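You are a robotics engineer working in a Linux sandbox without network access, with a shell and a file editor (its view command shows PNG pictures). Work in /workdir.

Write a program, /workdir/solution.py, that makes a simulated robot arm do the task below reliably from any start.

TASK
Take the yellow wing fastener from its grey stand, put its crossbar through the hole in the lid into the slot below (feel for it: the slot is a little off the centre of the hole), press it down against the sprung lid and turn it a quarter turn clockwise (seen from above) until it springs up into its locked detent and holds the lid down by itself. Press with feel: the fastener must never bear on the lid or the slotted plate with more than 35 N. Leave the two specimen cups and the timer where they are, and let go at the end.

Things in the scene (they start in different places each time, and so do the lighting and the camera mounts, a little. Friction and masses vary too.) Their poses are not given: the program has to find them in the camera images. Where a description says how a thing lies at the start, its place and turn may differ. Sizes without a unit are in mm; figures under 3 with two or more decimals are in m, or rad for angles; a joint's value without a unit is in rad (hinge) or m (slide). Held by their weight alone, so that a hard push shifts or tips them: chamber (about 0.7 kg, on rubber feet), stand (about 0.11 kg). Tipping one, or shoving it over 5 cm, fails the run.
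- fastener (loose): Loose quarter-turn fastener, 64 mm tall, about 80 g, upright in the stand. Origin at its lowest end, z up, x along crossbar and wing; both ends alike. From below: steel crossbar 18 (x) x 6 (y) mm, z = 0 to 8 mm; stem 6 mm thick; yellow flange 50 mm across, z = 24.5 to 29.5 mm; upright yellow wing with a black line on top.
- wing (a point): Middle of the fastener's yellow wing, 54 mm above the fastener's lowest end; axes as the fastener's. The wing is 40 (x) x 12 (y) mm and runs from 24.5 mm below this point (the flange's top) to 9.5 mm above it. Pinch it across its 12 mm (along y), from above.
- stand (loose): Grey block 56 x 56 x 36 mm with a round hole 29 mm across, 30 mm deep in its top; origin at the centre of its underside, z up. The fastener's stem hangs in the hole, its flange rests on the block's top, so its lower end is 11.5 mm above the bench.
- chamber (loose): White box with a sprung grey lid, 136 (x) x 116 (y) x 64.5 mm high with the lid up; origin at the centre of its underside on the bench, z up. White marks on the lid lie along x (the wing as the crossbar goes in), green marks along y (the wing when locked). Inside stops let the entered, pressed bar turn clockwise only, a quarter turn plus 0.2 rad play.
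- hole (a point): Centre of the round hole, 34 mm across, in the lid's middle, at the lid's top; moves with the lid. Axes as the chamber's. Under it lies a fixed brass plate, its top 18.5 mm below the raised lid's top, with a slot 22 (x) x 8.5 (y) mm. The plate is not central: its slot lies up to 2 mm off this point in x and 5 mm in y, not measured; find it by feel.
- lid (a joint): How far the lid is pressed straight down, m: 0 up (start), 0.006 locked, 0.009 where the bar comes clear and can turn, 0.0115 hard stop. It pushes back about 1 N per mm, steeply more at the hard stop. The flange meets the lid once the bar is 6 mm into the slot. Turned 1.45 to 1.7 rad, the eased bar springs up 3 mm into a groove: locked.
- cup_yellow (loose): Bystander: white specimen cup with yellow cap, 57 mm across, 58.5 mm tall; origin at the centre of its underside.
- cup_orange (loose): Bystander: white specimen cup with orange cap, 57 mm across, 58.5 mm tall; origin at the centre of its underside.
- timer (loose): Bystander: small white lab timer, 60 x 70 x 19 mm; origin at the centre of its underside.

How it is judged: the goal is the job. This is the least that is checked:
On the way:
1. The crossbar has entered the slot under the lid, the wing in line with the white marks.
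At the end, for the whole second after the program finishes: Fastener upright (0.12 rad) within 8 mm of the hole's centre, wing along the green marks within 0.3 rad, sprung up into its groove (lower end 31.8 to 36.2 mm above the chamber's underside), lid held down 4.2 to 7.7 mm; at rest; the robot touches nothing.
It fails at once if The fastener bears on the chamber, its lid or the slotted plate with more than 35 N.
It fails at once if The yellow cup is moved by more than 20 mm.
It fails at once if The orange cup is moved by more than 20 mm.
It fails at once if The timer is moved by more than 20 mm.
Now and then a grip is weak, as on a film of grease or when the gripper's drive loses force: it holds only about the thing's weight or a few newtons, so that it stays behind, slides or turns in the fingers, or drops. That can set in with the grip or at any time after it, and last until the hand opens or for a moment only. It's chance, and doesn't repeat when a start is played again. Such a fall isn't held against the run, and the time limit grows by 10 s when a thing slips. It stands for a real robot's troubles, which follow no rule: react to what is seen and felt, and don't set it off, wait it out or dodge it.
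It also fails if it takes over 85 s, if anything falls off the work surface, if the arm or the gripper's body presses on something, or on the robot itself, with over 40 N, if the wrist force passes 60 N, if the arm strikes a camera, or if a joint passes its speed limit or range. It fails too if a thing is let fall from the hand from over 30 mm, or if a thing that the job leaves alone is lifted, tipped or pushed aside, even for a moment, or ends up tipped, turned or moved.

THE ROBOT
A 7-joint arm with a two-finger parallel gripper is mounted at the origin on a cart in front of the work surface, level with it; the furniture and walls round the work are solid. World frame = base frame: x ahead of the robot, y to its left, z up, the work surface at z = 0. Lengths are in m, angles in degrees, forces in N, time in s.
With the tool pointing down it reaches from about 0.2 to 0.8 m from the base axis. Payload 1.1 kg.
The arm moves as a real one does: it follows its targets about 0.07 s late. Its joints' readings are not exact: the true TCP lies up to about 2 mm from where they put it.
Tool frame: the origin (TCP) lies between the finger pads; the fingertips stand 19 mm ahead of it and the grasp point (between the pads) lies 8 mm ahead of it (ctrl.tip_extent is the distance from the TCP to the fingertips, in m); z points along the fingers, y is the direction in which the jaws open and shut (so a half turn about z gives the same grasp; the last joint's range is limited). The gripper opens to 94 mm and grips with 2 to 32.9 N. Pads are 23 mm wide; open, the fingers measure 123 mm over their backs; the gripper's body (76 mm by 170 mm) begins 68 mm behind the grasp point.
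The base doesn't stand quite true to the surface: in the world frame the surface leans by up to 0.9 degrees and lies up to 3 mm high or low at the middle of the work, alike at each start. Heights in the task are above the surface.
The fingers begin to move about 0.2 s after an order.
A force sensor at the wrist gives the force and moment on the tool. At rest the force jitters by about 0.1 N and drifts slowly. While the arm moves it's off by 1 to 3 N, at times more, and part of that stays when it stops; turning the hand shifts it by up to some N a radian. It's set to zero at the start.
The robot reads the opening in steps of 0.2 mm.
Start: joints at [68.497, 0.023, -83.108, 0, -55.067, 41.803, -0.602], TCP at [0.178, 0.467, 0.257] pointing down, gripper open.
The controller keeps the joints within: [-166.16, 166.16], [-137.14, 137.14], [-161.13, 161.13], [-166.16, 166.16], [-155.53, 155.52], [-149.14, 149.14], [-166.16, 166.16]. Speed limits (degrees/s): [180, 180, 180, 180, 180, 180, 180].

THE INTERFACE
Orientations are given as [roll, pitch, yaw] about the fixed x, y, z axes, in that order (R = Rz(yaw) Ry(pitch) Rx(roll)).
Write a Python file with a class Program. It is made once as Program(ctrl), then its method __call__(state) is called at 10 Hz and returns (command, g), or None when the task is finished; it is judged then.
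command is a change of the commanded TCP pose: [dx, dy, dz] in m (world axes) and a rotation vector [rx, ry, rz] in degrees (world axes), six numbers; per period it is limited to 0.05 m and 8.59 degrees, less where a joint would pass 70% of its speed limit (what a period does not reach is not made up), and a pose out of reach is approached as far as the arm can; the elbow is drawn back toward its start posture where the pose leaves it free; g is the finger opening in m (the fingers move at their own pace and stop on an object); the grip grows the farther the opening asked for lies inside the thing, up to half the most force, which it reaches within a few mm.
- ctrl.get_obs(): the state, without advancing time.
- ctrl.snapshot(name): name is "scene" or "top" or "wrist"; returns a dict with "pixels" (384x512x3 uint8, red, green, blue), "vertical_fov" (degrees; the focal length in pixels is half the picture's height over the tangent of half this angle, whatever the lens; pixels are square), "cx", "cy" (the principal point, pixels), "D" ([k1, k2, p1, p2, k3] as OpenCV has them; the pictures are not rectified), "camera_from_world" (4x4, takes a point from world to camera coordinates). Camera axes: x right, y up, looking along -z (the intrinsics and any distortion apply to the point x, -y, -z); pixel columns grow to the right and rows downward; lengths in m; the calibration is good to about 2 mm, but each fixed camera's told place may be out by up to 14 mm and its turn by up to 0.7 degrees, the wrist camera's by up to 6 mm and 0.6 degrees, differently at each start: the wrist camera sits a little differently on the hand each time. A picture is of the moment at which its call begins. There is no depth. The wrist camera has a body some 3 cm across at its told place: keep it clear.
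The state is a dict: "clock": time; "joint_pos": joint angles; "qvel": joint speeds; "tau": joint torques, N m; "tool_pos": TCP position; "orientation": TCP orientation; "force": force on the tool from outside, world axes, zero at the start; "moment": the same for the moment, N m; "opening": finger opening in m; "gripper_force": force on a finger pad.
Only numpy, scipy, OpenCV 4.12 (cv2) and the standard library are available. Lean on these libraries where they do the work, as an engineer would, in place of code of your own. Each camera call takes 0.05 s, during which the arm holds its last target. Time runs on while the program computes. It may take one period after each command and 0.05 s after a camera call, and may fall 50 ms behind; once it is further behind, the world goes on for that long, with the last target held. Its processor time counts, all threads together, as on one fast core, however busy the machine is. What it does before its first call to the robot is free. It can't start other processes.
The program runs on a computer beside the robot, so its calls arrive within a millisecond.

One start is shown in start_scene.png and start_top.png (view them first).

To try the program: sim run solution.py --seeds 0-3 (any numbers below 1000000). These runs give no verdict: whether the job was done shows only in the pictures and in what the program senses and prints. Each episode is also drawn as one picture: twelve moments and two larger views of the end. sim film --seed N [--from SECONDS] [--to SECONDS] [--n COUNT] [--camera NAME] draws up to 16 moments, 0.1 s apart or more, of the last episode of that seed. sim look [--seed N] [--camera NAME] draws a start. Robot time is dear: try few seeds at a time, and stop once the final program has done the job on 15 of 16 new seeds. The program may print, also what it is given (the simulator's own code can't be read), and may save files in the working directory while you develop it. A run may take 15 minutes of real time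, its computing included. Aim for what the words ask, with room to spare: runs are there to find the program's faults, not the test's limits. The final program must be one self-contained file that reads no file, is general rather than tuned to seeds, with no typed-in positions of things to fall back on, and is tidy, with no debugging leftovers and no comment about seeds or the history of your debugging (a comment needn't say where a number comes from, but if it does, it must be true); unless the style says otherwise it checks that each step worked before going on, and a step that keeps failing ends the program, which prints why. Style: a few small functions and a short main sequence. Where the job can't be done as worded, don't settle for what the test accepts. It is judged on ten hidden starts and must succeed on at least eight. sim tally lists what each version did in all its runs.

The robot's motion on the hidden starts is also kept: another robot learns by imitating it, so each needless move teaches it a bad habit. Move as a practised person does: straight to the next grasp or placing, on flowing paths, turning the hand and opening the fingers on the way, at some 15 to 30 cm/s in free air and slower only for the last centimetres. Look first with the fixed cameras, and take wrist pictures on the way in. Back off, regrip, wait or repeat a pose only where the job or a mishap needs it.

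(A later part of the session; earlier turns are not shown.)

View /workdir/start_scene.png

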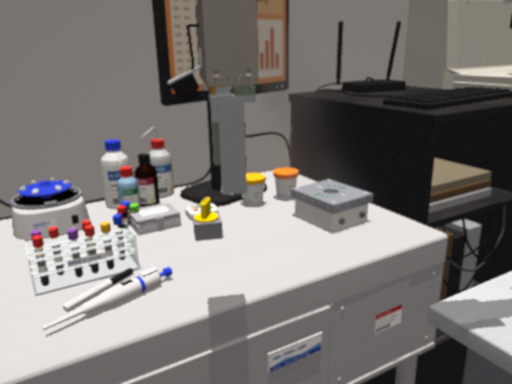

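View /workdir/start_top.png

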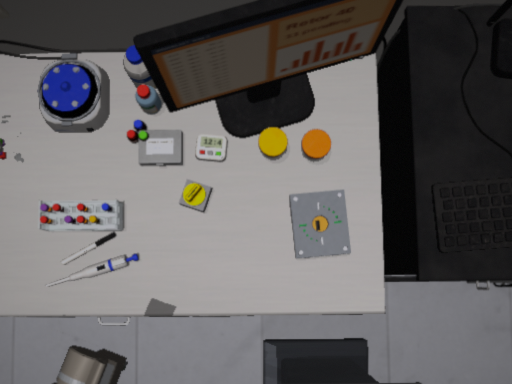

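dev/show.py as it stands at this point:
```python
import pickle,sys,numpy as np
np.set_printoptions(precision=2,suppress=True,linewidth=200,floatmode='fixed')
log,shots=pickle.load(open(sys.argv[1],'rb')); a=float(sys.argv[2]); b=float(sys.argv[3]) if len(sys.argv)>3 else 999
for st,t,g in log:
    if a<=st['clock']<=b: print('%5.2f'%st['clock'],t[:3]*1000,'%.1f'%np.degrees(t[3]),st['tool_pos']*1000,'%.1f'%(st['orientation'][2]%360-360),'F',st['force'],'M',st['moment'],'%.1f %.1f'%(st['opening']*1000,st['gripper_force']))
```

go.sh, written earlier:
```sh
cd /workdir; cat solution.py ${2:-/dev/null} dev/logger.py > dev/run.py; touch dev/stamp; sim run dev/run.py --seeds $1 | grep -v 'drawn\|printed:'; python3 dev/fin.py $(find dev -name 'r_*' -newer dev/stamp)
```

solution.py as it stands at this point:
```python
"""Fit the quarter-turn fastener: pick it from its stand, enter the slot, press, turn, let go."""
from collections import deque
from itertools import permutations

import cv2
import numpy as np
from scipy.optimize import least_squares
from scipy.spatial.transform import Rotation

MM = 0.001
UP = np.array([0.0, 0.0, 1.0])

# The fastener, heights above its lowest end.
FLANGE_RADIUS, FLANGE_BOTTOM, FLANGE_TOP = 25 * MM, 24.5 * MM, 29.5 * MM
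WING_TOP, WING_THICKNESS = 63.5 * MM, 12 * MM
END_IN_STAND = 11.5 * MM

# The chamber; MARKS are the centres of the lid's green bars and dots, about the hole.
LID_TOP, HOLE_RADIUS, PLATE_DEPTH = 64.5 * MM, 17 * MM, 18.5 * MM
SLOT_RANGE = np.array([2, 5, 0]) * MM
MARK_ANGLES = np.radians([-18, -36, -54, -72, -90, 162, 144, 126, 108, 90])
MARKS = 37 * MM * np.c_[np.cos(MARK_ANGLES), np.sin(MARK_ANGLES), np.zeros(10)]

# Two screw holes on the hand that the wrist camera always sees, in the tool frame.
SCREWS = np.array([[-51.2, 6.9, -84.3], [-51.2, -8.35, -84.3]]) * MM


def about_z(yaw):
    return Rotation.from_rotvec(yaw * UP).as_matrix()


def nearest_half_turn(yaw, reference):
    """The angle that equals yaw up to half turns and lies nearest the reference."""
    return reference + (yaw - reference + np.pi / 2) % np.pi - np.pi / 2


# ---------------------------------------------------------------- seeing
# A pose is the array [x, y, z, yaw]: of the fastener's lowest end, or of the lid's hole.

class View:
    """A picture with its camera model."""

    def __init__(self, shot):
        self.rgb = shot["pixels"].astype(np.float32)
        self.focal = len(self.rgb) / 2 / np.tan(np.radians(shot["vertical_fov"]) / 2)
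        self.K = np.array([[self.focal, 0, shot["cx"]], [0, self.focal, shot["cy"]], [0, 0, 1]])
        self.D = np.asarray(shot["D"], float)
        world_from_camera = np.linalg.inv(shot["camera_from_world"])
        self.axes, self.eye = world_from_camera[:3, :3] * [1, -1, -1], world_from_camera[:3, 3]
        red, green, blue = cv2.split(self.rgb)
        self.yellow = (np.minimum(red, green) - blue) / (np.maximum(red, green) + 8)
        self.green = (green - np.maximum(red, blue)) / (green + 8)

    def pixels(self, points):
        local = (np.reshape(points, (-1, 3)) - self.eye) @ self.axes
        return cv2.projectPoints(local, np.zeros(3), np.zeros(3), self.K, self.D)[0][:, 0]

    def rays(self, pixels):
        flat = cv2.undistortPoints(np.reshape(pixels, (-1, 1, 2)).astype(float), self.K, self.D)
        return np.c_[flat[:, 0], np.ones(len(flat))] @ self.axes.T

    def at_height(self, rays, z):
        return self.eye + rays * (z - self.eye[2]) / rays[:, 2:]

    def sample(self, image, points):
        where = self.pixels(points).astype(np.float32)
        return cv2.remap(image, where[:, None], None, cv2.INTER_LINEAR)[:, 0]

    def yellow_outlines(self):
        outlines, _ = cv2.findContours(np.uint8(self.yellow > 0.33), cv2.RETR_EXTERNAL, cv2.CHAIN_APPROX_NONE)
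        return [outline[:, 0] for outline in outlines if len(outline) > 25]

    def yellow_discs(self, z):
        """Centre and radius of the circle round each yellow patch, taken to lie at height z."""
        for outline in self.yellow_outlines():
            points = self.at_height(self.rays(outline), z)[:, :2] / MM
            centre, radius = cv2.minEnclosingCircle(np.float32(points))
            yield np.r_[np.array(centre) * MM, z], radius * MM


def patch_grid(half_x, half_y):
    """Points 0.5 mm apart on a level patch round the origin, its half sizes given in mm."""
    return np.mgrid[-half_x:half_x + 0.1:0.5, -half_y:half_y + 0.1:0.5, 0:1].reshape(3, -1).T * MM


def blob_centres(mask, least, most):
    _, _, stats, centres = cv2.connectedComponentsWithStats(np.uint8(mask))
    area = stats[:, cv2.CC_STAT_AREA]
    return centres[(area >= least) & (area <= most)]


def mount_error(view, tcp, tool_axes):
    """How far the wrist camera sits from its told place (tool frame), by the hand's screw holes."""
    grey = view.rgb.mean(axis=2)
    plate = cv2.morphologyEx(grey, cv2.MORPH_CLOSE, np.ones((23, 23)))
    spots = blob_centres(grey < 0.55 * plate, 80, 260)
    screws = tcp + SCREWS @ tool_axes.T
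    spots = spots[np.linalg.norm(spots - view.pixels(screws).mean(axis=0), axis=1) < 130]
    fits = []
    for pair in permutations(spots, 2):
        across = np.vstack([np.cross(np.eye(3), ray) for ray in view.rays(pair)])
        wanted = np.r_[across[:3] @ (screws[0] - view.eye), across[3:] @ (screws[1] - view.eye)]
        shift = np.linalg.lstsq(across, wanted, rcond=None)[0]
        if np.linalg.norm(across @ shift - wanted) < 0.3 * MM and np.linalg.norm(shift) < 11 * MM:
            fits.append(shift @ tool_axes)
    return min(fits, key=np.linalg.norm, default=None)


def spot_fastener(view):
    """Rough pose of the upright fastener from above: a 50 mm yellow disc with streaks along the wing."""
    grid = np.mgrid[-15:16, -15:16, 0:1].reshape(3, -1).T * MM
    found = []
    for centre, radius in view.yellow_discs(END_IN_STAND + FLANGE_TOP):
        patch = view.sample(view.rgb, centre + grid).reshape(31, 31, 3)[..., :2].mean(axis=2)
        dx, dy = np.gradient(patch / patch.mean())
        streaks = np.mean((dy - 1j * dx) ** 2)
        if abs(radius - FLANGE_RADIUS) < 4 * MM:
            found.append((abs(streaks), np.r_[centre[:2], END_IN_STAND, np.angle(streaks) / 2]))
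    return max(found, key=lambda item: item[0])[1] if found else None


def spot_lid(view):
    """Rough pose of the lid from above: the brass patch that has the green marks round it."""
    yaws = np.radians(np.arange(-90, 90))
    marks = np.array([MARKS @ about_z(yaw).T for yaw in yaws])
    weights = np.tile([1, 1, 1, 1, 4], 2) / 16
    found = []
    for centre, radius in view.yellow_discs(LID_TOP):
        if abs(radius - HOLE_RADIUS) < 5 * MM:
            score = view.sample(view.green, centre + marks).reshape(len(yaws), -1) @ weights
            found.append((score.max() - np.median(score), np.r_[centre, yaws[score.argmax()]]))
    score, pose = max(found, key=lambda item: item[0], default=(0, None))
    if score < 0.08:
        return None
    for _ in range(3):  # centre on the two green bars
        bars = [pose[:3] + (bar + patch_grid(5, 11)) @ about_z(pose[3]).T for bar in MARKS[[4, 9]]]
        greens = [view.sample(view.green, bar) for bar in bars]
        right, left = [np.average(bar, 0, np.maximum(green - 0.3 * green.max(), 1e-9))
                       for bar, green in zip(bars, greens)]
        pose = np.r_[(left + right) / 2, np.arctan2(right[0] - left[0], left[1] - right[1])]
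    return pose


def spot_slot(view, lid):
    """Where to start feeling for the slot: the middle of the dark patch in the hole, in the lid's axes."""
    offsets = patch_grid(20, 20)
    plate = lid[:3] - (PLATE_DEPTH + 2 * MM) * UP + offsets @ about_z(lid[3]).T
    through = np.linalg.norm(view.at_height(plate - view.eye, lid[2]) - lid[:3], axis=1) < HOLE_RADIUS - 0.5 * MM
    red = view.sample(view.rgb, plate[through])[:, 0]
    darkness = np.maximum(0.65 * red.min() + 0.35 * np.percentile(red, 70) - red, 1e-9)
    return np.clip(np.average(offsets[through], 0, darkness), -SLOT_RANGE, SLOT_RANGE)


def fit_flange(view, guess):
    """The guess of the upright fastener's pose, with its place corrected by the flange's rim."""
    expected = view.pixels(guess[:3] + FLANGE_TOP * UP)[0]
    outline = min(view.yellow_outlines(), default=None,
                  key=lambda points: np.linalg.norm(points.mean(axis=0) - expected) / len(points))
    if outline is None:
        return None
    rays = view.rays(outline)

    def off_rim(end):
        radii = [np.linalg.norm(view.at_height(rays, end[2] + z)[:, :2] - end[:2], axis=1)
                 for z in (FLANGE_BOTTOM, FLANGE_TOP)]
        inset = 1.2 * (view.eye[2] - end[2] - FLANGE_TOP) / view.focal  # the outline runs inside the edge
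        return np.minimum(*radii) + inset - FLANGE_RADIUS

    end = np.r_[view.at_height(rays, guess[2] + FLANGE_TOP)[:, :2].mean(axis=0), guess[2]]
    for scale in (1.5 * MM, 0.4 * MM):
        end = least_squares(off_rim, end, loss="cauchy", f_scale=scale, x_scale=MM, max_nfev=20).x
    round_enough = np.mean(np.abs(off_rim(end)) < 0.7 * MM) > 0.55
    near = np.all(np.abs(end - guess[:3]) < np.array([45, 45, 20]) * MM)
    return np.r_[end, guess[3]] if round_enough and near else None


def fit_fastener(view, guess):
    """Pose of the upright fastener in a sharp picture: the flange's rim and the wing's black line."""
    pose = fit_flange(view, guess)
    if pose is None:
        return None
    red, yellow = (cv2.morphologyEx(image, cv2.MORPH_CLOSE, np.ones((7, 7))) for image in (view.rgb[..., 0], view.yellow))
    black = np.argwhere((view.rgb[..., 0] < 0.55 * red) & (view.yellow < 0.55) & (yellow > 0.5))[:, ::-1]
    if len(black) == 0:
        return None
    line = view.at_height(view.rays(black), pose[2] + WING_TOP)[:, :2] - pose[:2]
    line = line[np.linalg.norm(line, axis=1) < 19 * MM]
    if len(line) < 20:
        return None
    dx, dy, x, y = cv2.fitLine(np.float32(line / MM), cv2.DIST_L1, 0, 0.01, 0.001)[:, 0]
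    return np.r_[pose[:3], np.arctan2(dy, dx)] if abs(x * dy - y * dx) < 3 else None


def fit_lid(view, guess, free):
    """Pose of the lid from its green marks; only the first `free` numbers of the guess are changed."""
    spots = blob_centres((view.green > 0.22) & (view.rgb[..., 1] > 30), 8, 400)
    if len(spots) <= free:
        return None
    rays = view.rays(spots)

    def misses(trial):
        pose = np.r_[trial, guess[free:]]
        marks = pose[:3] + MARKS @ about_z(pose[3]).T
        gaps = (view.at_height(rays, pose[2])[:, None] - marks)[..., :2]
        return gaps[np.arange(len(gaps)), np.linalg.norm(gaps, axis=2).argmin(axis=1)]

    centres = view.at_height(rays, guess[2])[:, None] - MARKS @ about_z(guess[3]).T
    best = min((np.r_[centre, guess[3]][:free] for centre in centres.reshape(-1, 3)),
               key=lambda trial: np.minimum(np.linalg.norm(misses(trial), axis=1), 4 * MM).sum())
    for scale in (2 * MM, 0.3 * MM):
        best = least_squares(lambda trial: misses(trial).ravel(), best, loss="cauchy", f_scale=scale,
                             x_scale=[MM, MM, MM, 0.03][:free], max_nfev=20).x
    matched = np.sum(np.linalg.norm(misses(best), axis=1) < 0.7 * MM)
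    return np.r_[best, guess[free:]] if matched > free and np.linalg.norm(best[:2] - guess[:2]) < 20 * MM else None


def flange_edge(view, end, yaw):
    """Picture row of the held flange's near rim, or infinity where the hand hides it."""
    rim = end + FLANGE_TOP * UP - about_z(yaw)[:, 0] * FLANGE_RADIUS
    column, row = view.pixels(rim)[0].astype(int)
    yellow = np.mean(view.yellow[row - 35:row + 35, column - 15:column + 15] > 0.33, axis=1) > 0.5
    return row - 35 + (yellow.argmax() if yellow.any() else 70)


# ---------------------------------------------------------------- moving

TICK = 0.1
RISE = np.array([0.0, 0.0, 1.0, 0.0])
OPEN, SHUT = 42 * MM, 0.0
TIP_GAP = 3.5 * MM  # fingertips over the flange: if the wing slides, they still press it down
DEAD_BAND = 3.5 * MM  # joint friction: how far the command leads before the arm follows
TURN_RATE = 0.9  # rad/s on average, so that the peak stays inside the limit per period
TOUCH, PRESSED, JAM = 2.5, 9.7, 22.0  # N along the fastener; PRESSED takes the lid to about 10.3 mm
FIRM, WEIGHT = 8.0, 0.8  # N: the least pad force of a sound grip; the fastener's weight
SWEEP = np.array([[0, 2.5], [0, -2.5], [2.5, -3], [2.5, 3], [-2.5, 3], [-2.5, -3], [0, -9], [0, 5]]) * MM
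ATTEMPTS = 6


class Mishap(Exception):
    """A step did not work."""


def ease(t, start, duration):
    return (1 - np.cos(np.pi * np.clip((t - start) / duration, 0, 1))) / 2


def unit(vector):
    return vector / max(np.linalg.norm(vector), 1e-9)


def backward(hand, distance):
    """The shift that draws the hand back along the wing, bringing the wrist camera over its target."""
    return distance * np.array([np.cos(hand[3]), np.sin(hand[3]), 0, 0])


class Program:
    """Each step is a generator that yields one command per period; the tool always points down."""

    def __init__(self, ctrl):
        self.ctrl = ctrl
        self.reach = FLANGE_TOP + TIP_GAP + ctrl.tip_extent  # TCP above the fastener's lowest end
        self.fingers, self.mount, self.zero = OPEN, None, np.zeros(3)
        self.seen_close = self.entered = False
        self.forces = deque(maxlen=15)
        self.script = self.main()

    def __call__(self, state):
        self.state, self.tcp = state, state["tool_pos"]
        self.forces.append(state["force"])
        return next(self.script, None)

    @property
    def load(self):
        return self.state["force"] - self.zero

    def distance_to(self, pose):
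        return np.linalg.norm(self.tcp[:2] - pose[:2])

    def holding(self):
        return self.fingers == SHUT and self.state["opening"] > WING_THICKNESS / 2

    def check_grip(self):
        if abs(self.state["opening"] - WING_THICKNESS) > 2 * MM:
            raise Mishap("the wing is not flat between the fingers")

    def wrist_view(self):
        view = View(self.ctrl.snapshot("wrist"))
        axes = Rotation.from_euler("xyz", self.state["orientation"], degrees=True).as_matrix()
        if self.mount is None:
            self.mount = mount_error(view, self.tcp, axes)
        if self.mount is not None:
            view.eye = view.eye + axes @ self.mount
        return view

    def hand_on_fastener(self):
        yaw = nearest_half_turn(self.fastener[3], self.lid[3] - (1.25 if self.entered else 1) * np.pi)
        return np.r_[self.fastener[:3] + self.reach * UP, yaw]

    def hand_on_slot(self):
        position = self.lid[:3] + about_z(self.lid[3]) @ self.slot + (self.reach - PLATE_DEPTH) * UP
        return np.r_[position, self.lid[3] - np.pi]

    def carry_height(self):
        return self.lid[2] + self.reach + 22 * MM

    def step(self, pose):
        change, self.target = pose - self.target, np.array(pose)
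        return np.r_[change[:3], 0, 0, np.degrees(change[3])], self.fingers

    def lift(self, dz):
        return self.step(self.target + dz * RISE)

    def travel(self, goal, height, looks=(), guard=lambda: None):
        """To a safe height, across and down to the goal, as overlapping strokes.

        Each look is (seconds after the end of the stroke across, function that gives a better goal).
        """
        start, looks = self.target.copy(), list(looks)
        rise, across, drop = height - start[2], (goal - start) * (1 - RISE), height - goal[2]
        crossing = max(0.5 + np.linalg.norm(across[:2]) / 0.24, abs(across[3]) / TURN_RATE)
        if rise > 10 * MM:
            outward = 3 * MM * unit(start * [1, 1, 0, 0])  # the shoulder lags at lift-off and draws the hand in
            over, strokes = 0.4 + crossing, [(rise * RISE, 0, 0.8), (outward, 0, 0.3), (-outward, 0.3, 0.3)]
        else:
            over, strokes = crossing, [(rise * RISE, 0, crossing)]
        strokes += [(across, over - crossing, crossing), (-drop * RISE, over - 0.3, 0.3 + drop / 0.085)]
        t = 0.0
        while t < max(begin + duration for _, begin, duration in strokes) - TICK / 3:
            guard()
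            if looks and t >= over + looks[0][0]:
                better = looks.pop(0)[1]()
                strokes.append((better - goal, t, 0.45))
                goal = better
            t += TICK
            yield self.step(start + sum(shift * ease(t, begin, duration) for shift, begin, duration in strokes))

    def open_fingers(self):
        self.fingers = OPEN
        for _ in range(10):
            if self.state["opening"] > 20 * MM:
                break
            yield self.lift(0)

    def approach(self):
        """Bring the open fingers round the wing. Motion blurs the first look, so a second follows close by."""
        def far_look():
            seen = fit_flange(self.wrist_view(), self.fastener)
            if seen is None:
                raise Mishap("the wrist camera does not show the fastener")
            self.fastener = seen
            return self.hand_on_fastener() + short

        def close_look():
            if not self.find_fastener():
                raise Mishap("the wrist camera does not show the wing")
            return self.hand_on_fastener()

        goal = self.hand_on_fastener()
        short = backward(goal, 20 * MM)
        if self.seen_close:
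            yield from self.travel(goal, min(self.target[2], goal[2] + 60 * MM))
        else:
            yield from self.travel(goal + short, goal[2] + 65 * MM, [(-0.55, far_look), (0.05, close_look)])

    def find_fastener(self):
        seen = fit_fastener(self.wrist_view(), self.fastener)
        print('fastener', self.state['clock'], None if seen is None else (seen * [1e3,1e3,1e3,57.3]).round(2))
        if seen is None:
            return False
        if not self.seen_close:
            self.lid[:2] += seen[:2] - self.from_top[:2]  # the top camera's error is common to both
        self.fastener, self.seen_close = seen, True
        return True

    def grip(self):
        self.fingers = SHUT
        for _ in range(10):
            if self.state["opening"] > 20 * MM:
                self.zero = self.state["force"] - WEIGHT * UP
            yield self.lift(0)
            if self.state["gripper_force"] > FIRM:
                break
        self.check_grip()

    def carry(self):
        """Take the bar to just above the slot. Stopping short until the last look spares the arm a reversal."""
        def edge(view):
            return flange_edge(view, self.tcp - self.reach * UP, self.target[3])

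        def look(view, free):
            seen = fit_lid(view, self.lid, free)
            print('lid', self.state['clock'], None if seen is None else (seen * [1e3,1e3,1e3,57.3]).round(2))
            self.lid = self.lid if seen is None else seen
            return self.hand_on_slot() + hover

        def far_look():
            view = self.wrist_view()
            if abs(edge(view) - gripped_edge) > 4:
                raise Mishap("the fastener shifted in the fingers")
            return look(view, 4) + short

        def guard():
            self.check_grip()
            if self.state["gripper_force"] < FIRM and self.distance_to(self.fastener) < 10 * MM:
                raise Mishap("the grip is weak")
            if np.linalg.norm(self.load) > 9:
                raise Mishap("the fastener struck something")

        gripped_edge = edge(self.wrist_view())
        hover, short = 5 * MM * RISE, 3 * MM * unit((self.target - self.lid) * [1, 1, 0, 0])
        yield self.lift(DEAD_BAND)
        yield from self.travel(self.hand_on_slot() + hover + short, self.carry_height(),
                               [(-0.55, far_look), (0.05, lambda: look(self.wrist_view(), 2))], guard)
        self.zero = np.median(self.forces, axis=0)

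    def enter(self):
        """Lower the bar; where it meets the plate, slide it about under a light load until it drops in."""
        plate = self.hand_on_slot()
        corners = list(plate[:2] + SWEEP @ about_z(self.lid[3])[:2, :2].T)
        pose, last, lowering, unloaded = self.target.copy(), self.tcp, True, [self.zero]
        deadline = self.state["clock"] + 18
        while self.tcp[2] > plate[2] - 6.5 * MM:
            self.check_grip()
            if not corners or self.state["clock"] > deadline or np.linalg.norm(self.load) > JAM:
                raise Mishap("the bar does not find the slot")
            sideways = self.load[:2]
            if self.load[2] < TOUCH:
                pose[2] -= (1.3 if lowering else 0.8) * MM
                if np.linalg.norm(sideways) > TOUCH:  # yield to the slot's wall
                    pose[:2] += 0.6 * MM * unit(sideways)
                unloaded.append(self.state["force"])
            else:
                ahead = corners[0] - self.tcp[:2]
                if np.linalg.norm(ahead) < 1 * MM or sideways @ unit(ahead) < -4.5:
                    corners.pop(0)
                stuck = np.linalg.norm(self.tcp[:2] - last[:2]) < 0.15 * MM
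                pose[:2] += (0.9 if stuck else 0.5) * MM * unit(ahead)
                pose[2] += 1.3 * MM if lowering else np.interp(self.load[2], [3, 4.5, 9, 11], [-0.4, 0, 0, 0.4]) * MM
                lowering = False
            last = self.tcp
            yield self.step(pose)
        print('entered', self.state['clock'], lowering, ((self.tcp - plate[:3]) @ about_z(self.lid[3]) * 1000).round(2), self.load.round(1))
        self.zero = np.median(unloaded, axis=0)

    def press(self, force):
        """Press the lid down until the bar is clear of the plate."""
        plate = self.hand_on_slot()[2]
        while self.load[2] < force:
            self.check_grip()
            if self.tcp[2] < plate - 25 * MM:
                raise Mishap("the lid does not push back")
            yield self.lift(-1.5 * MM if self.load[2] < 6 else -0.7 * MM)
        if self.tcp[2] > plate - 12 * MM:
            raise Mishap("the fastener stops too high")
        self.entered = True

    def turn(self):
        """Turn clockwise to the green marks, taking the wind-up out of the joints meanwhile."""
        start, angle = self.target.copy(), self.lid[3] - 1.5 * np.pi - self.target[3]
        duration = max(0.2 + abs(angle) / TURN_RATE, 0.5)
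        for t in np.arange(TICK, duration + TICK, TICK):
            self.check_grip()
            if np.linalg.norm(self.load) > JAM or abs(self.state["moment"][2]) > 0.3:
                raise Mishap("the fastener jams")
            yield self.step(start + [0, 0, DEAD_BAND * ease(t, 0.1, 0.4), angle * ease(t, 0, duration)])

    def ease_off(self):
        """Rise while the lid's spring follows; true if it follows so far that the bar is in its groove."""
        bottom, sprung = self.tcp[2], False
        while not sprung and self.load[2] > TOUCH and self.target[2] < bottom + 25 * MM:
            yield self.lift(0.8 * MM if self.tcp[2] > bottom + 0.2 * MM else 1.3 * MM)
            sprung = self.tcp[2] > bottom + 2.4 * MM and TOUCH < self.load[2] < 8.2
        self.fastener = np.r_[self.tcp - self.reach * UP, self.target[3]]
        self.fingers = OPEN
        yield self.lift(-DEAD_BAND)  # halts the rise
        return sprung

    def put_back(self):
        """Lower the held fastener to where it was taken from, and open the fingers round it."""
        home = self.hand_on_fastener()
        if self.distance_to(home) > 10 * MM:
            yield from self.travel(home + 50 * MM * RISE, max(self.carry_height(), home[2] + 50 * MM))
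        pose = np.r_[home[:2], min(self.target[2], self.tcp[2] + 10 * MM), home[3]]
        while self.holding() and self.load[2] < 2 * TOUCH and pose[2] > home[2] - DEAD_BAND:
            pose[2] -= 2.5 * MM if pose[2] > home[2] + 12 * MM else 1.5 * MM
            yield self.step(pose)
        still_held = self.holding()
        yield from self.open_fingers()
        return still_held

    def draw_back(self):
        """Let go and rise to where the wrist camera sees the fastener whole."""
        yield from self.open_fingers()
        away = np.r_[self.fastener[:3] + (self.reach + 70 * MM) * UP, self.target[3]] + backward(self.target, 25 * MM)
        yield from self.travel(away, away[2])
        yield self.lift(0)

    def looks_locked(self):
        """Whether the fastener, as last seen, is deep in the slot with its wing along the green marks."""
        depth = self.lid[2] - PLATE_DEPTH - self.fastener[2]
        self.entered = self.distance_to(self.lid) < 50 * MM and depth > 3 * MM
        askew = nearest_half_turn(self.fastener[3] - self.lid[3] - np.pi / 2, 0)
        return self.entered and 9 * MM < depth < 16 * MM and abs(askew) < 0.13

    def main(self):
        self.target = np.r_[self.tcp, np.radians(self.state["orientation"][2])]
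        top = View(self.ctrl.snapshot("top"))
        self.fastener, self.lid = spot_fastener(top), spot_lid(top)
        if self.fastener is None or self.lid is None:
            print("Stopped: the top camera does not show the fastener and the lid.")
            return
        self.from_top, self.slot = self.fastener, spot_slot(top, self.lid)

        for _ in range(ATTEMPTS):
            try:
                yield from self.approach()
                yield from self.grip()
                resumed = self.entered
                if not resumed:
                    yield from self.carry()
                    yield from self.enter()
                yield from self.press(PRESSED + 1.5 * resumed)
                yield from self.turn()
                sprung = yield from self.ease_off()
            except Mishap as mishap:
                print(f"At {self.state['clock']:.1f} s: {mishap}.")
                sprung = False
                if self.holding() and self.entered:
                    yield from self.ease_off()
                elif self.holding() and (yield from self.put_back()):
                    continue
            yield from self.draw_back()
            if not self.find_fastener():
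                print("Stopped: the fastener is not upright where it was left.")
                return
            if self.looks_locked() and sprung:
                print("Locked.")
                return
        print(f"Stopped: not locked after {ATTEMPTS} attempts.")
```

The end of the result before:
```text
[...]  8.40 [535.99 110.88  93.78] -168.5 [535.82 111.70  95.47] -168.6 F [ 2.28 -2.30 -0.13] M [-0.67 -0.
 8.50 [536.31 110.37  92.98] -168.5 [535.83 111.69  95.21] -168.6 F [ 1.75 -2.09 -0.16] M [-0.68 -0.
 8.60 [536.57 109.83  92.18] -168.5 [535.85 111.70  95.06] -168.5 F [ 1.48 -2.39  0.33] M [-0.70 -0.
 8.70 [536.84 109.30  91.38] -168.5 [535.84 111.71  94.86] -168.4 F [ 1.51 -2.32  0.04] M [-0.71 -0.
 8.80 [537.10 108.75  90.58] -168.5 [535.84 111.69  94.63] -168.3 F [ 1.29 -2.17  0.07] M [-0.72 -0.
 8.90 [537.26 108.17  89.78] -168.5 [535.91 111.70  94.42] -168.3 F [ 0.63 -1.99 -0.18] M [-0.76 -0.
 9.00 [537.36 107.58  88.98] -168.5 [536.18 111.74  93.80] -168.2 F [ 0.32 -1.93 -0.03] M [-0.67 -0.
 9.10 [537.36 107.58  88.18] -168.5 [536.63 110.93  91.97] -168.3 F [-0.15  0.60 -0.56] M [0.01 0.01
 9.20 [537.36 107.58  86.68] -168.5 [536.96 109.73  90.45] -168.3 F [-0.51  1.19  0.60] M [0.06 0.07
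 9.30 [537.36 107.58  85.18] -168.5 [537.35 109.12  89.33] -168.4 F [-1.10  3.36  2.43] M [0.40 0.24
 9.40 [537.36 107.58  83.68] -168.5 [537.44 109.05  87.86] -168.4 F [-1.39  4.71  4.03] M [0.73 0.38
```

```bash
cd /workdir; python3 dev/show.py dev/r_63029.pkl 6.6 7.7 | cut -c100-; python3 - <<'E'
s=open('solution.py').read()
a=s.index("    def enter(self)"); b=s.index("    def turn(self)")
s=s[:a]+'''    def enter(self):
        """Lower the bar; where it meets the plate, slide it about under a light load until it drops in."""
        plate = self.hand_on_slot()
        corners = list(plate[:2] + SWEEP @ about_z(self.lid[3])[:2, :2].T)
        pose, last, unloaded = self.target.copy(), self.tcp, [self.zero]
        touched, sliding, deadline = False, False, self.state["clock"] + 20
        while self.tcp[2] > plate[2] - 6.5 * MM:
            self.check_grip()
            if not corners or self.state["clock"] > deadline or np.linalg.norm(self.load) > JAM:
                raise Mishap("the bar does not find the slot")
            sideways, upward = self.load[:2], self.load[2]
            if upward < TOUCH:
                if sliding:  # dropped in: take back the lead that kept the arm sliding
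                    pose[:2] -= 0.5 * (pose[:2] - self.tcp[:2])
                elif np.linalg.norm(sideways) > TOUCH:  # yield to the slot's wall
                    pose[:2] += 0.6 * MM * unit(sideways)
                pose[2] -= (0.8 if touched else 1.3) * MM
                unloaded.append(self.state["force"])
            else:
                ahead = corners[0] - self.tcp[:2]
                if np.linalg.norm(ahead) < 1 * MM or sideways @ unit(ahead) < -4.5:
                    corners.pop(0)
                stuck = np.linalg.norm(self.tcp[:2] - last[:2]) < 0.15 * MM
                pose[:2] += (0.9 if stuck else 0.5) * MM * unit(ahead)
                pose[2] += (np.interp(upward, [3, 4.5, 9, 11], [-0.4, 0, 0, 0.4]) if touched else 1.3) * MM
                touched = True
            last, sliding = self.tcp, upward >= TOUCH
            yield self.step(pose)
        print('entered', self.state['clock'], touched, ((self.tcp - plate[:3]) @ about_z(self.lid[3]) * 1000).round(2), self.load.round(1))
        self.zero, self.entered = np.median(unloaded, axis=0), True

    def press(self, depth):
        """Press the lid down by about this depth, judged by its spring."""
        plate = self.hand_on_slot()[2]
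        while self.load[2] < SPRING * (depth - 0.6 * MM):  # the arm runs on a little
            self.check_grip()
            if self.tcp[2] < plate - 25 * MM:
                raise Mishap("the lid does not push back")
            yield self.lift(-1.5 * MM if self.load[2] < 6 else -0.7 * MM)
        if self.tcp[2] > plate - 12 * MM:
            self.entered = False
            raise Mishap("the fastener stops too high")

'''+s[b:]
a=s.index("    def ease_off(self)"); b=s.index("    def draw_back(self)")
s=s[:a]+'''    def ease_off(self, depth):
        """Rise while the lid follows, then open; true if it follows so far that the bar is in its groove."""
        bottom, sprung = self.tcp[2], False
        while not sprung and self.load[2] > TOUCH and self.target[2] < bottom + 25 * MM:
            yield self.lift(0.8 * MM if self.tcp[2] > bottom + 0.2 * MM else 1.3 * MM)
            sprung = self.tcp[2] - bottom > depth - LID_IN_GROOVE and self.load[2] > TOUCH
        self.fastener = np.r_[self.tcp - self.reach * UP, self.target[3]]
        self.fingers = OPEN
        yield self.lift(-DEAD_BAND)  # halts the rise
        return sprung

    def put_back(self):
        """Lower the held fastener to where it was taken from."""
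        home = self.hand_on_fastener()
        if self.distance_to(home) > 10 * MM:
            above = home + 50 * MM * RISE
            with suppress(Mishap):
                yield from self.travel(above, max(self.carry_height(), above[2]), guard=self.check_held)
        pose = np.r_[home[:2], min(self.target[2], self.tcp[2] + 10 * MM), home[3]]
        while self.holding() and self.load[2] < 2 * TOUCH and pose[2] > home[2] - DEAD_BAND:
            pose[2] -= 2.5 * MM if pose[2] > home[2] + 12 * MM else 1.5 * MM
            yield self.step(pose)

    def recover(self):
        """After a mishap, leave the fastener supported; true if it then stands between the open fingers."""
        if self.holding() and self.entered:
            yield from self.ease_off(LID_PRESSED)
            return False
        if self.holding():
            yield from self.put_back()
        if self.holding():
            yield from self.open_fingers()
            return True
        if self.distance_to(self.lid) < 50 * MM:  # lost over the chamber, so look for it there
            self.fastener = self.hand_on_slot() - (self.reach + 6 * MM) * RISE
        return False

'''+s[b:]
s=s.replace('''    def check_grip(self):
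''','''    def check_held(self):
        if not self.holding():
            raise Mishap("the fastener slipped out of the fingers")

    def check_grip(self):
        self.check_held()
''')
a=s.index("                resumed = self.entered"); b=s.index("            yield from self.draw_back()\n            if not self.find")
s=s[:a]+'''                depth = LID_STOP if self.entered else LID_PRESSED  # a second try presses right down
                if not self.entered:
                    yield from self.carry()
                    yield from self.enter()
                yield from self.press(depth)
                yield from self.turn()
                sprung = yield from self.ease_off(depth)
            except Mishap as mishap:
                print(f"At {self.state['clock']:.1f} s: {mishap}.")
                sprung = False
                if (yield from self.recover()):
                    continue
'''+s[b:]
s=s.replace("TOUCH, PRESSED, JAM = 2.5, 9.7, 22.0  # N along the fastener; PRESSED takes the lid to about 10.3 mm","TOUCH, JAM = 2.5, 22.0  # N on the fastener")
s=s.replace("SLOT_RANGE = np","SPRING = 1 / MM  # N/m\nLID_IN_GROOVE, LID_PRESSED, LID_STOP = 7.7 * MM, 10.3 * MM, 11.5 * MM  # the bar is clear from 9 mm on\nSLOT_RANGE = np",1)
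s=s.replace("from itertools","from contextlib import suppress\nfrom itertools")
open('solution.py','w').write(s)
E
cat > dev/inj2.py <<'E'

_P=Program
class Program(_P):
    k=None; t0=None; done=False; over=None; shift=np.zeros(2)
    def __call__(s,st):
        if s.k is None:
            s.k=CASES[int(s.ctrl.c.snapshot('top')['camera_from_world'][0,3]*1e6)%1000] if 0 else None
        r=_P.__call__(s,st)
        if r is None: return r
        if s.fingers==OPEN and s.over is not None: s.over=None
        if s.over is not None: r=(r[0],s.over)
        return r
    def case(s): return CASES[int(s.ctrl.shots[0][2]['pixels'].sum()%100000)]
    def turn(s):
        c=s.case(); first=not s.done; s.done=True
        for i,r in enumerate(_P.turn(s)):
            if first and c[0]=='x' and i<8:
                d=np.r_[about_z(s.lid[3])[:,0]*c[1]*MM/8,0,0,0]; r=(r[0]+d,r[1])
            if first and c[0]=='turnweak' and i==c[1]: s.over=0.0165
            if first and c[0]=='short' and i==c[1]: return
            yield r
    def carry(s):
        c=s.case()
        for i,r in enumerate(_P.carry(s)):
            if not s.done and c[0]=='drop' and i==c[1]: s.over=.016; s.done=True
            yield r
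E
(echo "CASES={54916:('x',3.5),76619:('x',-4.5),15486:('turnweak',7),63029:('short',12)}"; cat dev/inj2.py) > dev/inj.py; bash dev/go.sh 0,5,8,11 dev/inj.py
```

```text
.03  0.01] 11.9 16.5
.02  0.01] 11.9 16.4
.01  0.01] 11.9 16.4
.06  0.02] 11.9 16.4
.07  0.01] 11.9 16.5
.08  0.00] 11.9 16.4
.08  0.02] 11.9 16.4
.17  0.01] 11.9 16.4
.19  0.01] 11.9 16.5
.20  0.01] 11.9 16.5
  0.02] 11.9 16.7
.10  0.02] 11.9 18.1
seed 0: ran (19.15 s)
  peaks (forces smoothed over 0.04 s; joint_speed as a share of its limit): {'wrist_N': 10.74, 'joint_speed': 0.41}
    fastener 2.3 [552.52 371.33   9.23  -1.02]
    lid 5.2 [548.4   59.59  62.86 -19.09]
    lid 5.85 [548.29  59.27  62.86 -19.09]
    entered 7.5 False [ 0.15  0.47 -7.2 ] [-0.8  0.1  3.1]
    fastener 11.7 [549.11  63.25  30.88 -79.12]
    fastener 17.65 [546.8   61.96  32.91  71.77]
    Locked.
    /workdir/dev/r_63029.pkl
seed 5: ran (12.8 s)
  peaks (forces smoothed over 0.04 s; joint_speed as a share of its limit): {'wrist_N': 11.73, 'joint_speed': 0.41}
    fastener 1.5 [373.96 389.26  10.93  44.26]
    lid 4.0 [400.92 183.58  65.6   -8.74]
    lid 4.65 [401.36 183.08  65.6   -8.74]
    entered 6.3 False [ 0.27  0.47 -7.26] [-0.8 -0.7  3.3]
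    fastener 11.3 [401.09 187.54  34.8   82.03]
    Locked.
    /workdir/dev/r_54916.pkl
seed 8: ran (13.7 s)
  peaks (forces smoothed over 0.04 s; joint_speed as a share of its limit): {'wrist_N': 9.86, 'joint_speed': 0.41}
    fastener 2.3 [548.55 321.07   8.72 -15.43]
    lid 4.9 [537.1  103.05  64.13  11.56]
    lid 5.55 [537.89 103.92  64.13  11.56]
    entered 7.2 False [ 0.27  0.26 -7.43] [-0.7  0.   2. ]
    fastener 12.2 [535.1  108.13  33.06 -79.59]
    Locked.
    /workdir/dev/r_76619.pkl
seed 11: ran (18.35 s)
  peaks (forces smoothed over 0.04 s; joint_speed as a share of its limit): {'wrist_N': 12.63, 'joint_speed': 0.41}
    fastener 2.3 [553.83 277.86   9.88  -4.7 ]
    lid 5.0 [558.04  34.38  64.4  -19.26]
    lid 5.65 [558.96  36.6   64.4  -19.26]
    entered 7.3 False [ 0.11  0.62 -7.24] [-0.8 -0.2  2.5]
    At 9.2 s: the wing is not flat between the fingers.
    fastener 10.6 [558.63  41.72  31.23 -55.19]
    fastener 16.85 [556.8   42.43  33.39  71.53]
    Locked.
    /workdir/dev/r_15486.pkl
4 run
dev/r_15486.pkl slot [-1.4   4.56] lid moved [-1.99  2.35 -7.09  0.29] fastener vs slot [-2.48  0.21 33.63 89.39]
dev/r_63029.pkl slot [1.34 4.35] lid moved [-1.91 -1.19 -4.55  0.63] fastener vs slot [-3.6  -2.61 35.04 90.71]
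dev/r_54916.pkl slot [-2.    3.53] lid moved [-1.11  0.05 -6.65 -0.14] fastener vs slot [ 1.02  0.89 33.5  89.66]
dev/r_76619.pkl slot [1.49 3.91] lid moved [-1.64  0.42 -6.27 -0.4 ] fastener vs slot [ -3.44   0.59  33.92 -91.15]
```

```bash
cd /workdir; python3 dev/show.py dev/r_63029.pkl 9.3 17 | cut -c1-130
```

```text
 9.30 [550.97  62.95  82.56] -253.3 [552.85  63.39  81.76] -241.3 F [ 0.69 -4.83  8.55] M [-0.70  0.04  0.08] 11.9 16.5
 9.40 [550.97  62.95  82.56] -260.2 [552.86  63.40  81.78] -248.6 F [-0.69 -4.97 10.14] M [-0.75  0.09  0.08] 11.9 16.5
 9.50 [550.97  62.95  83.86] -266.8 [552.85  63.31  81.77] -255.7 F [-0.09 -4.23  9.26] M [-0.67  0.09  0.07] 11.9 16.5
 9.60 [550.97  62.95  85.16] -266.8 [552.90  63.23  81.79] -259.6 F [ 0.97 -4.82  9.93] M [-0.67  0.05  0.07] 11.9 16.5
 9.70 [550.97  62.95  86.46] -266.8 [552.83  63.21  81.80] -260.0 F [ 1.85 -4.60  8.79] M [-0.65 -0.24  0.08] 11.9 16.4
 9.80 [550.97  62.95  87.76] -266.8 [552.66  63.23  81.83] -260.0 F [ 2.33 -3.65  9.07] M [-0.49 -0.35  0.05] 11.9 16.4
 9.90 [550.97  62.95  89.06] -266.8 [552.26  63.23  81.83] -260.1 F [ 2.30 -2.34  9.12] M [-0.23 -0.37  0.05] 11.9 16.4
10.00 [550.97  62.95  89.86] -266.8 [552.02  63.22  82.09] -260.1 F [ 2.09 -2.05  8.72] M [-0.17 -0.31  0.05] 11.9 16.4
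10.10 [550.97  62.95  90.66] -266.8 [552.02  63.21  82.94] -260.1 F [ 1.94 -2.06  6.26] M [-0.16 -0.28  0.04] 11.9 16.4
10.20 [550.97  62.95  91.46] -266.8 [552.00  63.22  83.10] -260.1 F [ 2.51 -1.94  4.69] M [-0.16 -0.41  0.05] 11.9 16.4
10.30 [550.97  62.95  87.96] -266.8 [551.01  63.14  83.59] -260.1 F [ 4.41 -2.08 -3.27] M [-0.14 -0.77  0.07] 11.9 16.4
10.40 [550.97  62.95  87.96] -266.8 [548.57  62.90  83.97] -260.1 F [ 1.41 -1.22 -3.79] M [-0.10 -0.39  0.07] 11.9 16.4
10.50 [550.97  62.95  87.96] -266.8 [548.58  62.88  83.98] -260.2 F [ 2.18 -1.20 -4.28] M [-0.07 -0.46  0.07] 11.9 16.4
10.60 [551.72  63.03  90.45] -266.8 [549.21  62.95  85.99] -260.2 F [ 0.40 -2.49  0.08] M [-0.05 -0.00  0.02] 24.6 0.0
10.70 [553.21  63.20  97.57] -266.8 [550.96  63.12  88.65] -260.2 F [ 1.04 -2.55  0.53] M [-0.05 -0.02  0.02] 39.2 0.0
10.80 [553.95  63.29 108.21] -266.8 [551.66  63.20  93.09] -260.2 F [-0.94 -3.24 -0.16] M [-0.06  0.01  0.03] 41.6 0.0
10.90 [553.21  63.20 120.77] -266.8 [553.22  63.36 101.70] -260.2 F [ 0.88 -2.85 -0.72] M [-0.07 -0.01  0.02] 42.0 0.0
11.00 [551.63  64.69 133.33] -266.8 [553.95  63.42 113.64] -260.2 F [ 0.47 -2.52 -0.96] M [-0.05 -0.01  0.01] 42.0 0.0
11.10 [550.64  69.14 143.98] -266.8 [553.17  63.35 126.80] -260.3 F [ 0.06 -3.46 -0.76] M [-0.06  0.00  0.02] 42.0 0.0
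11.20 [550.30  75.36 151.09] -266.8 [552.19  63.28 139.22] -260.6 F [-1.08 -1.91 -0.80] M [-0.11 -0.00  0.01] 42.0 0.0
11.30 [549.96  81.62 153.59] -266.8 [551.78  67.03 148.79] -260.7 F [-0.73 -3.34  0.54] M [-0.08  0.00  0.02] 42.0 0.0
11.40 [549.70  86.28 153.59] -266.8 [551.47  74.52 154.03] -260.6 F [ 0.26 -2.74 -0.27] M [-0.05 -0.00  0.02] 42.0 0.0
11.50 [549.60  88.10 153.59] -266.8 [550.71  81.81 155.52] -260.4 F [ 0.01 -2.38 -1.61] M [-0.04 -0.00  0.02] 42.0 0.0
11.60 [549.60  88.10 153.59] -266.8 [549.99  86.63 155.73] -260.3 F [-0.23 -2.00 -0.01] M [-0.04  0.01  0.02] 42.0 0.0
11.70 [549.57  86.45 152.88] -266.3 [549.74  88.35 155.81] -260.2 F [-0.02 -2.34 -0.04] M [-0.05 -0.01  0.02] 42.0 0.0
11.85 [549.48  81.95 150.94] -264.9 [549.76  88.44 155.83] -260.1 F [ 0.03 -2.61  0.08] M [-0.06 -0.01  0.03] 42.0 0.0
11.95 [549.36  75.79 148.28] -263.0 [549.74  88.41 155.83] -258.9 F [ 1.12 -1.97 -0.44] M [-0.01 -0.01  0.02] 42.0 0.0
12.05 [549.23  69.59 144.27] -261.1 [551.07  85.16 155.62] -257.1 F [ 0.23 -1.79 -0.72] M [-0.05 -0.02  0.02] 42.0 0.0
12.15 [549.14  65.01 138.17] -259.7 [550.95  79.20 152.68] -255.2 F [ 1.30 -2.47 -0.33] M [-0.05 -0.02  0.03] 42.0 0.0
12.25 [549.11  63.25 130.92] -259.1 [550.15  73.35 148.31] -253.6 F [ 0.01 -1.20 -0.02] M [-0.06  0.02  0.02] 42.0 0.0
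12.35 [549.11  63.25 122.68] -259.1 [550.77  69.30 142.77] -252.6 F [ 0.71 -1.44  0.11] M [-0.05  0.00  0.02] 42.0 0.0
12.45 [549.11  63.25 113.49] -259.1 [550.55  66.68 133.34] -252.3 F [-1.01 -1.97  0.80] M [-0.07 -0.00  0.02] 42.0 0.0
12.55 [549.11  63.25 104.25] -259.1 [549.80  65.35 122.41] -252.4 F [ 0.02 -1.22  0.66] M [-0.05 -0.00  0.02] 42.0 0.0
12.65 [549.11  63.25  95.84] -259.1 [549.37  64.45 111.75] -252.5 F [ 0.28 -1.90  0.16] M [-0.06 -0.01  0.02] 42.0 0.0
12.75 [549.11  63.25  89.08] -259.1 [549.17  63.91 102.05] -252.5 F [-0.78 -2.43  0.59] M [-0.04 -0.00  0.02] 42.0 0.0
12.85 [549.11  63.25  84.62] -259.1 [549.05  63.60  93.86] -252.6 F [-0.33 -2.24 -0.01] M [-0.06 -0.01  0.02] 42.0 0.0
12.95 [549.11  63.25  82.90] -259.1 [548.98  63.46  87.79] -252.6 F [ 0.16 -2.92  0.23] M [-0.08 -0.01  0.02] 42.0 0.0
13.05 [549.11  63.25  82.90] -259.1 [548.98  63.40  84.34] -252.6 F [ 0.40 -2.55 -0.14] M [-0.06 -0.01  0.02] 42.0 0.0
13.15 [549.11  63.25  82.90] -259.1 [549.16  63.40  83.49] -252.6 F [ 0.53 -2.27 -0.08] M [-0.05 -0.02  0.03] 42.0 0.0
13.25 [549.11  63.25  82.90] -259.1 [549.23  63.42  83.51] -252.6 F [ 0.34 -2.16  0.13] M [-0.06 -0.01  0.01] 42.0 0.0
13.35 [549.11  63.25  82.90] -259.1 [549.24  63.41  83.50] -252.6 F [ 0.33 -2.24  0.15] M [-0.05 -0.01  0.02] 29.3 0.0
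13.45 [549.11  63.25  81.40] -259.1 [549.17  63.42  83.41] -252.6 F [ 0.35 -1.92 -0.20] M [-0.20  0.14  0.01] 12.1 16.3
13.55 [549.11  63.25  79.90] -259.1 [549.20  63.40  83.44] -252.6 F [-0.41 -1.99 -0.46] M [-0.14  0.23  0.03] 12.1 16.3
13.65 [549.11  63.25  79.20] -259.1 [549.21  63.42  82.94] -252.6 F [-1.98 -2.39  5.84] M [-0.18  0.53  0.02] 12.1 16.4
13.75 [549.11  63.25  78.50] -259.1 [549.61  63.44  82.42] -252.6 F [-2.12 -2.54  8.49] M [-0.24  0.60  0.02] 12.1 16.4
13.85 [549.11  63.25  77.00] -259.1 [549.83  63.47  81.70] -252.6 F [-1.27 -2.44  2.40] M [-0.19  0.47  0.02] 11.9 16.5
13.95 [549.11  63.25  75.50] -259.1 [549.75  63.47  79.47] -252.6 F [-0.96 -2.20  2.26] M [-0.12  0.24  0.00] 11.9 16.5
14.05 [549.11  63.25  74.80] -259.1 [549.72  63.46  78.35] -252.6 F [-1.92 -2.07  8.82] M [-0.18  0.55  0.01] 11.9 20.0
14.15 [549.11  63.25  74.10] -259.1 [549.73  63.45  77.75] -252.6 F [-2.23 -1.92  9.29] M [-0.18  0.65 -0.00] 11.9 20.1
14.25 [549.11  63.25  73.40] -259.1 [549.73  63.47  77.24] -252.6 F [-2.35 -2.40  9.93] M [-0.18  0.71  0.01] 11.9 20.3
14.35 [549.11  63.25  73.40] -260.3 [549.71  63.47  76.69] -252.6 F [-2.47 -2.45 10.39] M [-0.19  0.74  0.01] 11.9 20.5
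14.45 [549.11  63.25  73.91] -263.7 [549.82  63.42  76.29] -252.9 F [-2.17 -3.75 10.15] M [-0.44  0.67  0.06] 11.9 20.9
14.55 [549.11  63.25  75.15] -268.8 [550.16  63.41  76.34] -255.0 F [-1.06 -4.98  9.71] M [-0.65  0.51  0.08] 11.9 21.1
14.65 [549.11  63.25  76.38] -274.7 [550.31  63.42  76.37] -259.0 F [-0.63 -5.21  9.89] M [-0.59  0.33  0.09] 11.9 21.3
14.75 [549.11  63.25  76.90] -280.5 [550.32  63.43  76.38] -264.3 F [-0.33 -5.05  9.94] M [-0.56  0.27  0.10] 11.9 21.4
14.85 [549.11  63.25  76.90] -285.3 [550.35  63.45  76.39] -270.1 F [-0.81 -4.43  9.24] M [-0.51  0.25  0.10] 11.9 21.5
14.95 [549.11  63.25  76.90] -288.3 [550.34  63.46  76.38] -275.5 F [-0.71 -4.62  9.64] M [-0.45  0.26  0.09] 11.9 21.5
15.05 [549.11  63.25  76.90] -289.1 [550.35  63.46  76.39] -279.6 F [-0.91 -4.92 10.52] M [-0.45  0.27  0.08] 11.9 21.6
15.15 [549.11  63.25  78.20] -289.1 [550.34  63.46  76.38] -281.7 F [-1.31 -4.08  9.88] M [-0.44  0.28  0.08] 11.9 21.6
15.25 [549.11  63.25  79.50] -289.1 [550.33  63.45  76.38] -282.3 F [-0.66 -4.39 10.11] M [-0.44  0.28  0.10] 11.9 21.6
15.35 [549.11  63.25  80.80] -289.1 [550.32  63.45  76.42] -282.3 F [ 0.26 -4.63 10.04] M [-0.42  0.09  0.08] 11.9 21.6
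15.45 [549.11  63.25  82.10] -289.1 [550.29  63.44  76.43] -282.4 F [ 1.67 -4.26  9.95] M [-0.40 -0.15  0.07] 11.9 21.5
15.55 [549.11  63.25  83.40] -289.1 [550.16  63.47  76.46] -282.4 F [ 2.28 -3.57  9.58] M [-0.20 -0.33  0.04] 11.9 21.3
15.65 [549.11  63.25  84.20] -289.1 [550.04  63.47  76.78] -282.4 F [ 2.67 -3.12  8.99] M [-0.09 -0.29  0.03] 11.9 21.2
15.75 [549.11  63.25  85.00] -289.1 [550.06  63.50  77.82] -282.4 F [ 2.08 -2.71  8.31] M [-0.09 -0.16  0.02] 11.9 21.0
15.85 [549.11  63.25  85.80] -289.1 [550.07  63.49  78.37] -282.4 F [ 1.52 -2.47  7.66] M [-0.10 -0.16  0.02] 11.9 20.9
15.95 [549.11  63.25  86.60] -289.1 [550.07  63.48  78.79] -282.4 F [ 1.70 -2.27  6.09] M [-0.09 -0.21  0.02] 11.9 20.3
16.05 [549.11  63.25  87.40] -289.1 [549.78  63.49  79.28] -282.4 F [ 1.45 -2.06  6.70] M [ 0.03 -0.16  0.01] 11.9 19.9
16.15 [549.11  63.25  88.20] -289.1 [549.64  63.47  80.05] -282.4 F [ 1.37 -1.83  5.79] M [ 0.01 -0.15  0.02] 11.9 19.9
16.25 [549.11  63.25  84.70] -289.1 [549.51  63.46  80.65] -282.4 F [ 1.53 -2.15  5.46] M [-0.01 -0.21  0.01] 11.9 19.8
16.35 [549.11  63.25  84.70] -289.1 [549.50  63.44  80.84] -282.4 F [ 1.22 -1.96  5.51] M [-0.01 -0.18  0.03] 11.9 19.7
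16.45 [549.11  63.25  84.70] -289.1 [549.49  63.45  80.85] -282.4 F [ 1.19 -1.96  5.55] M [-0.01 -0.19  0.01] 11.9 19.7
16.55 [549.85  63.33  87.21] -289.1 [550.00  63.46  80.90] -282.4 F [ 3.61 -2.75  5.48] M [-0.20 -0.66  0.03] 24.6 2.8
16.65 [551.34  63.51  94.36] -289.1 [550.00  63.45  80.85] -282.4 F [ 3.17 -2.89  3.46] M [-0.18 -0.59  0.02] 39.2 1.8
16.75 [552.09  63.59 105.05] -289.1 [547.78  63.24  82.78] -282.4 F [-1.30 -2.25 -0.37] M [-0.08  0.06  0.03] 41.6 0.0
16.85 [551.34  63.51 117.67] -289.1 [548.23  63.66  91.33] -282.5 F [-0.05 -2.70 -0.03] M [-0.06  0.02  0.02] 42.0 0.0
16.95 [550.42  64.90 130.29] -289.1 [550.58  63.94 106.14] -282.5 F [-0.22 -3.32 -0.68] M [-0.08 -0.00  0.04] 42.0 0.0
```

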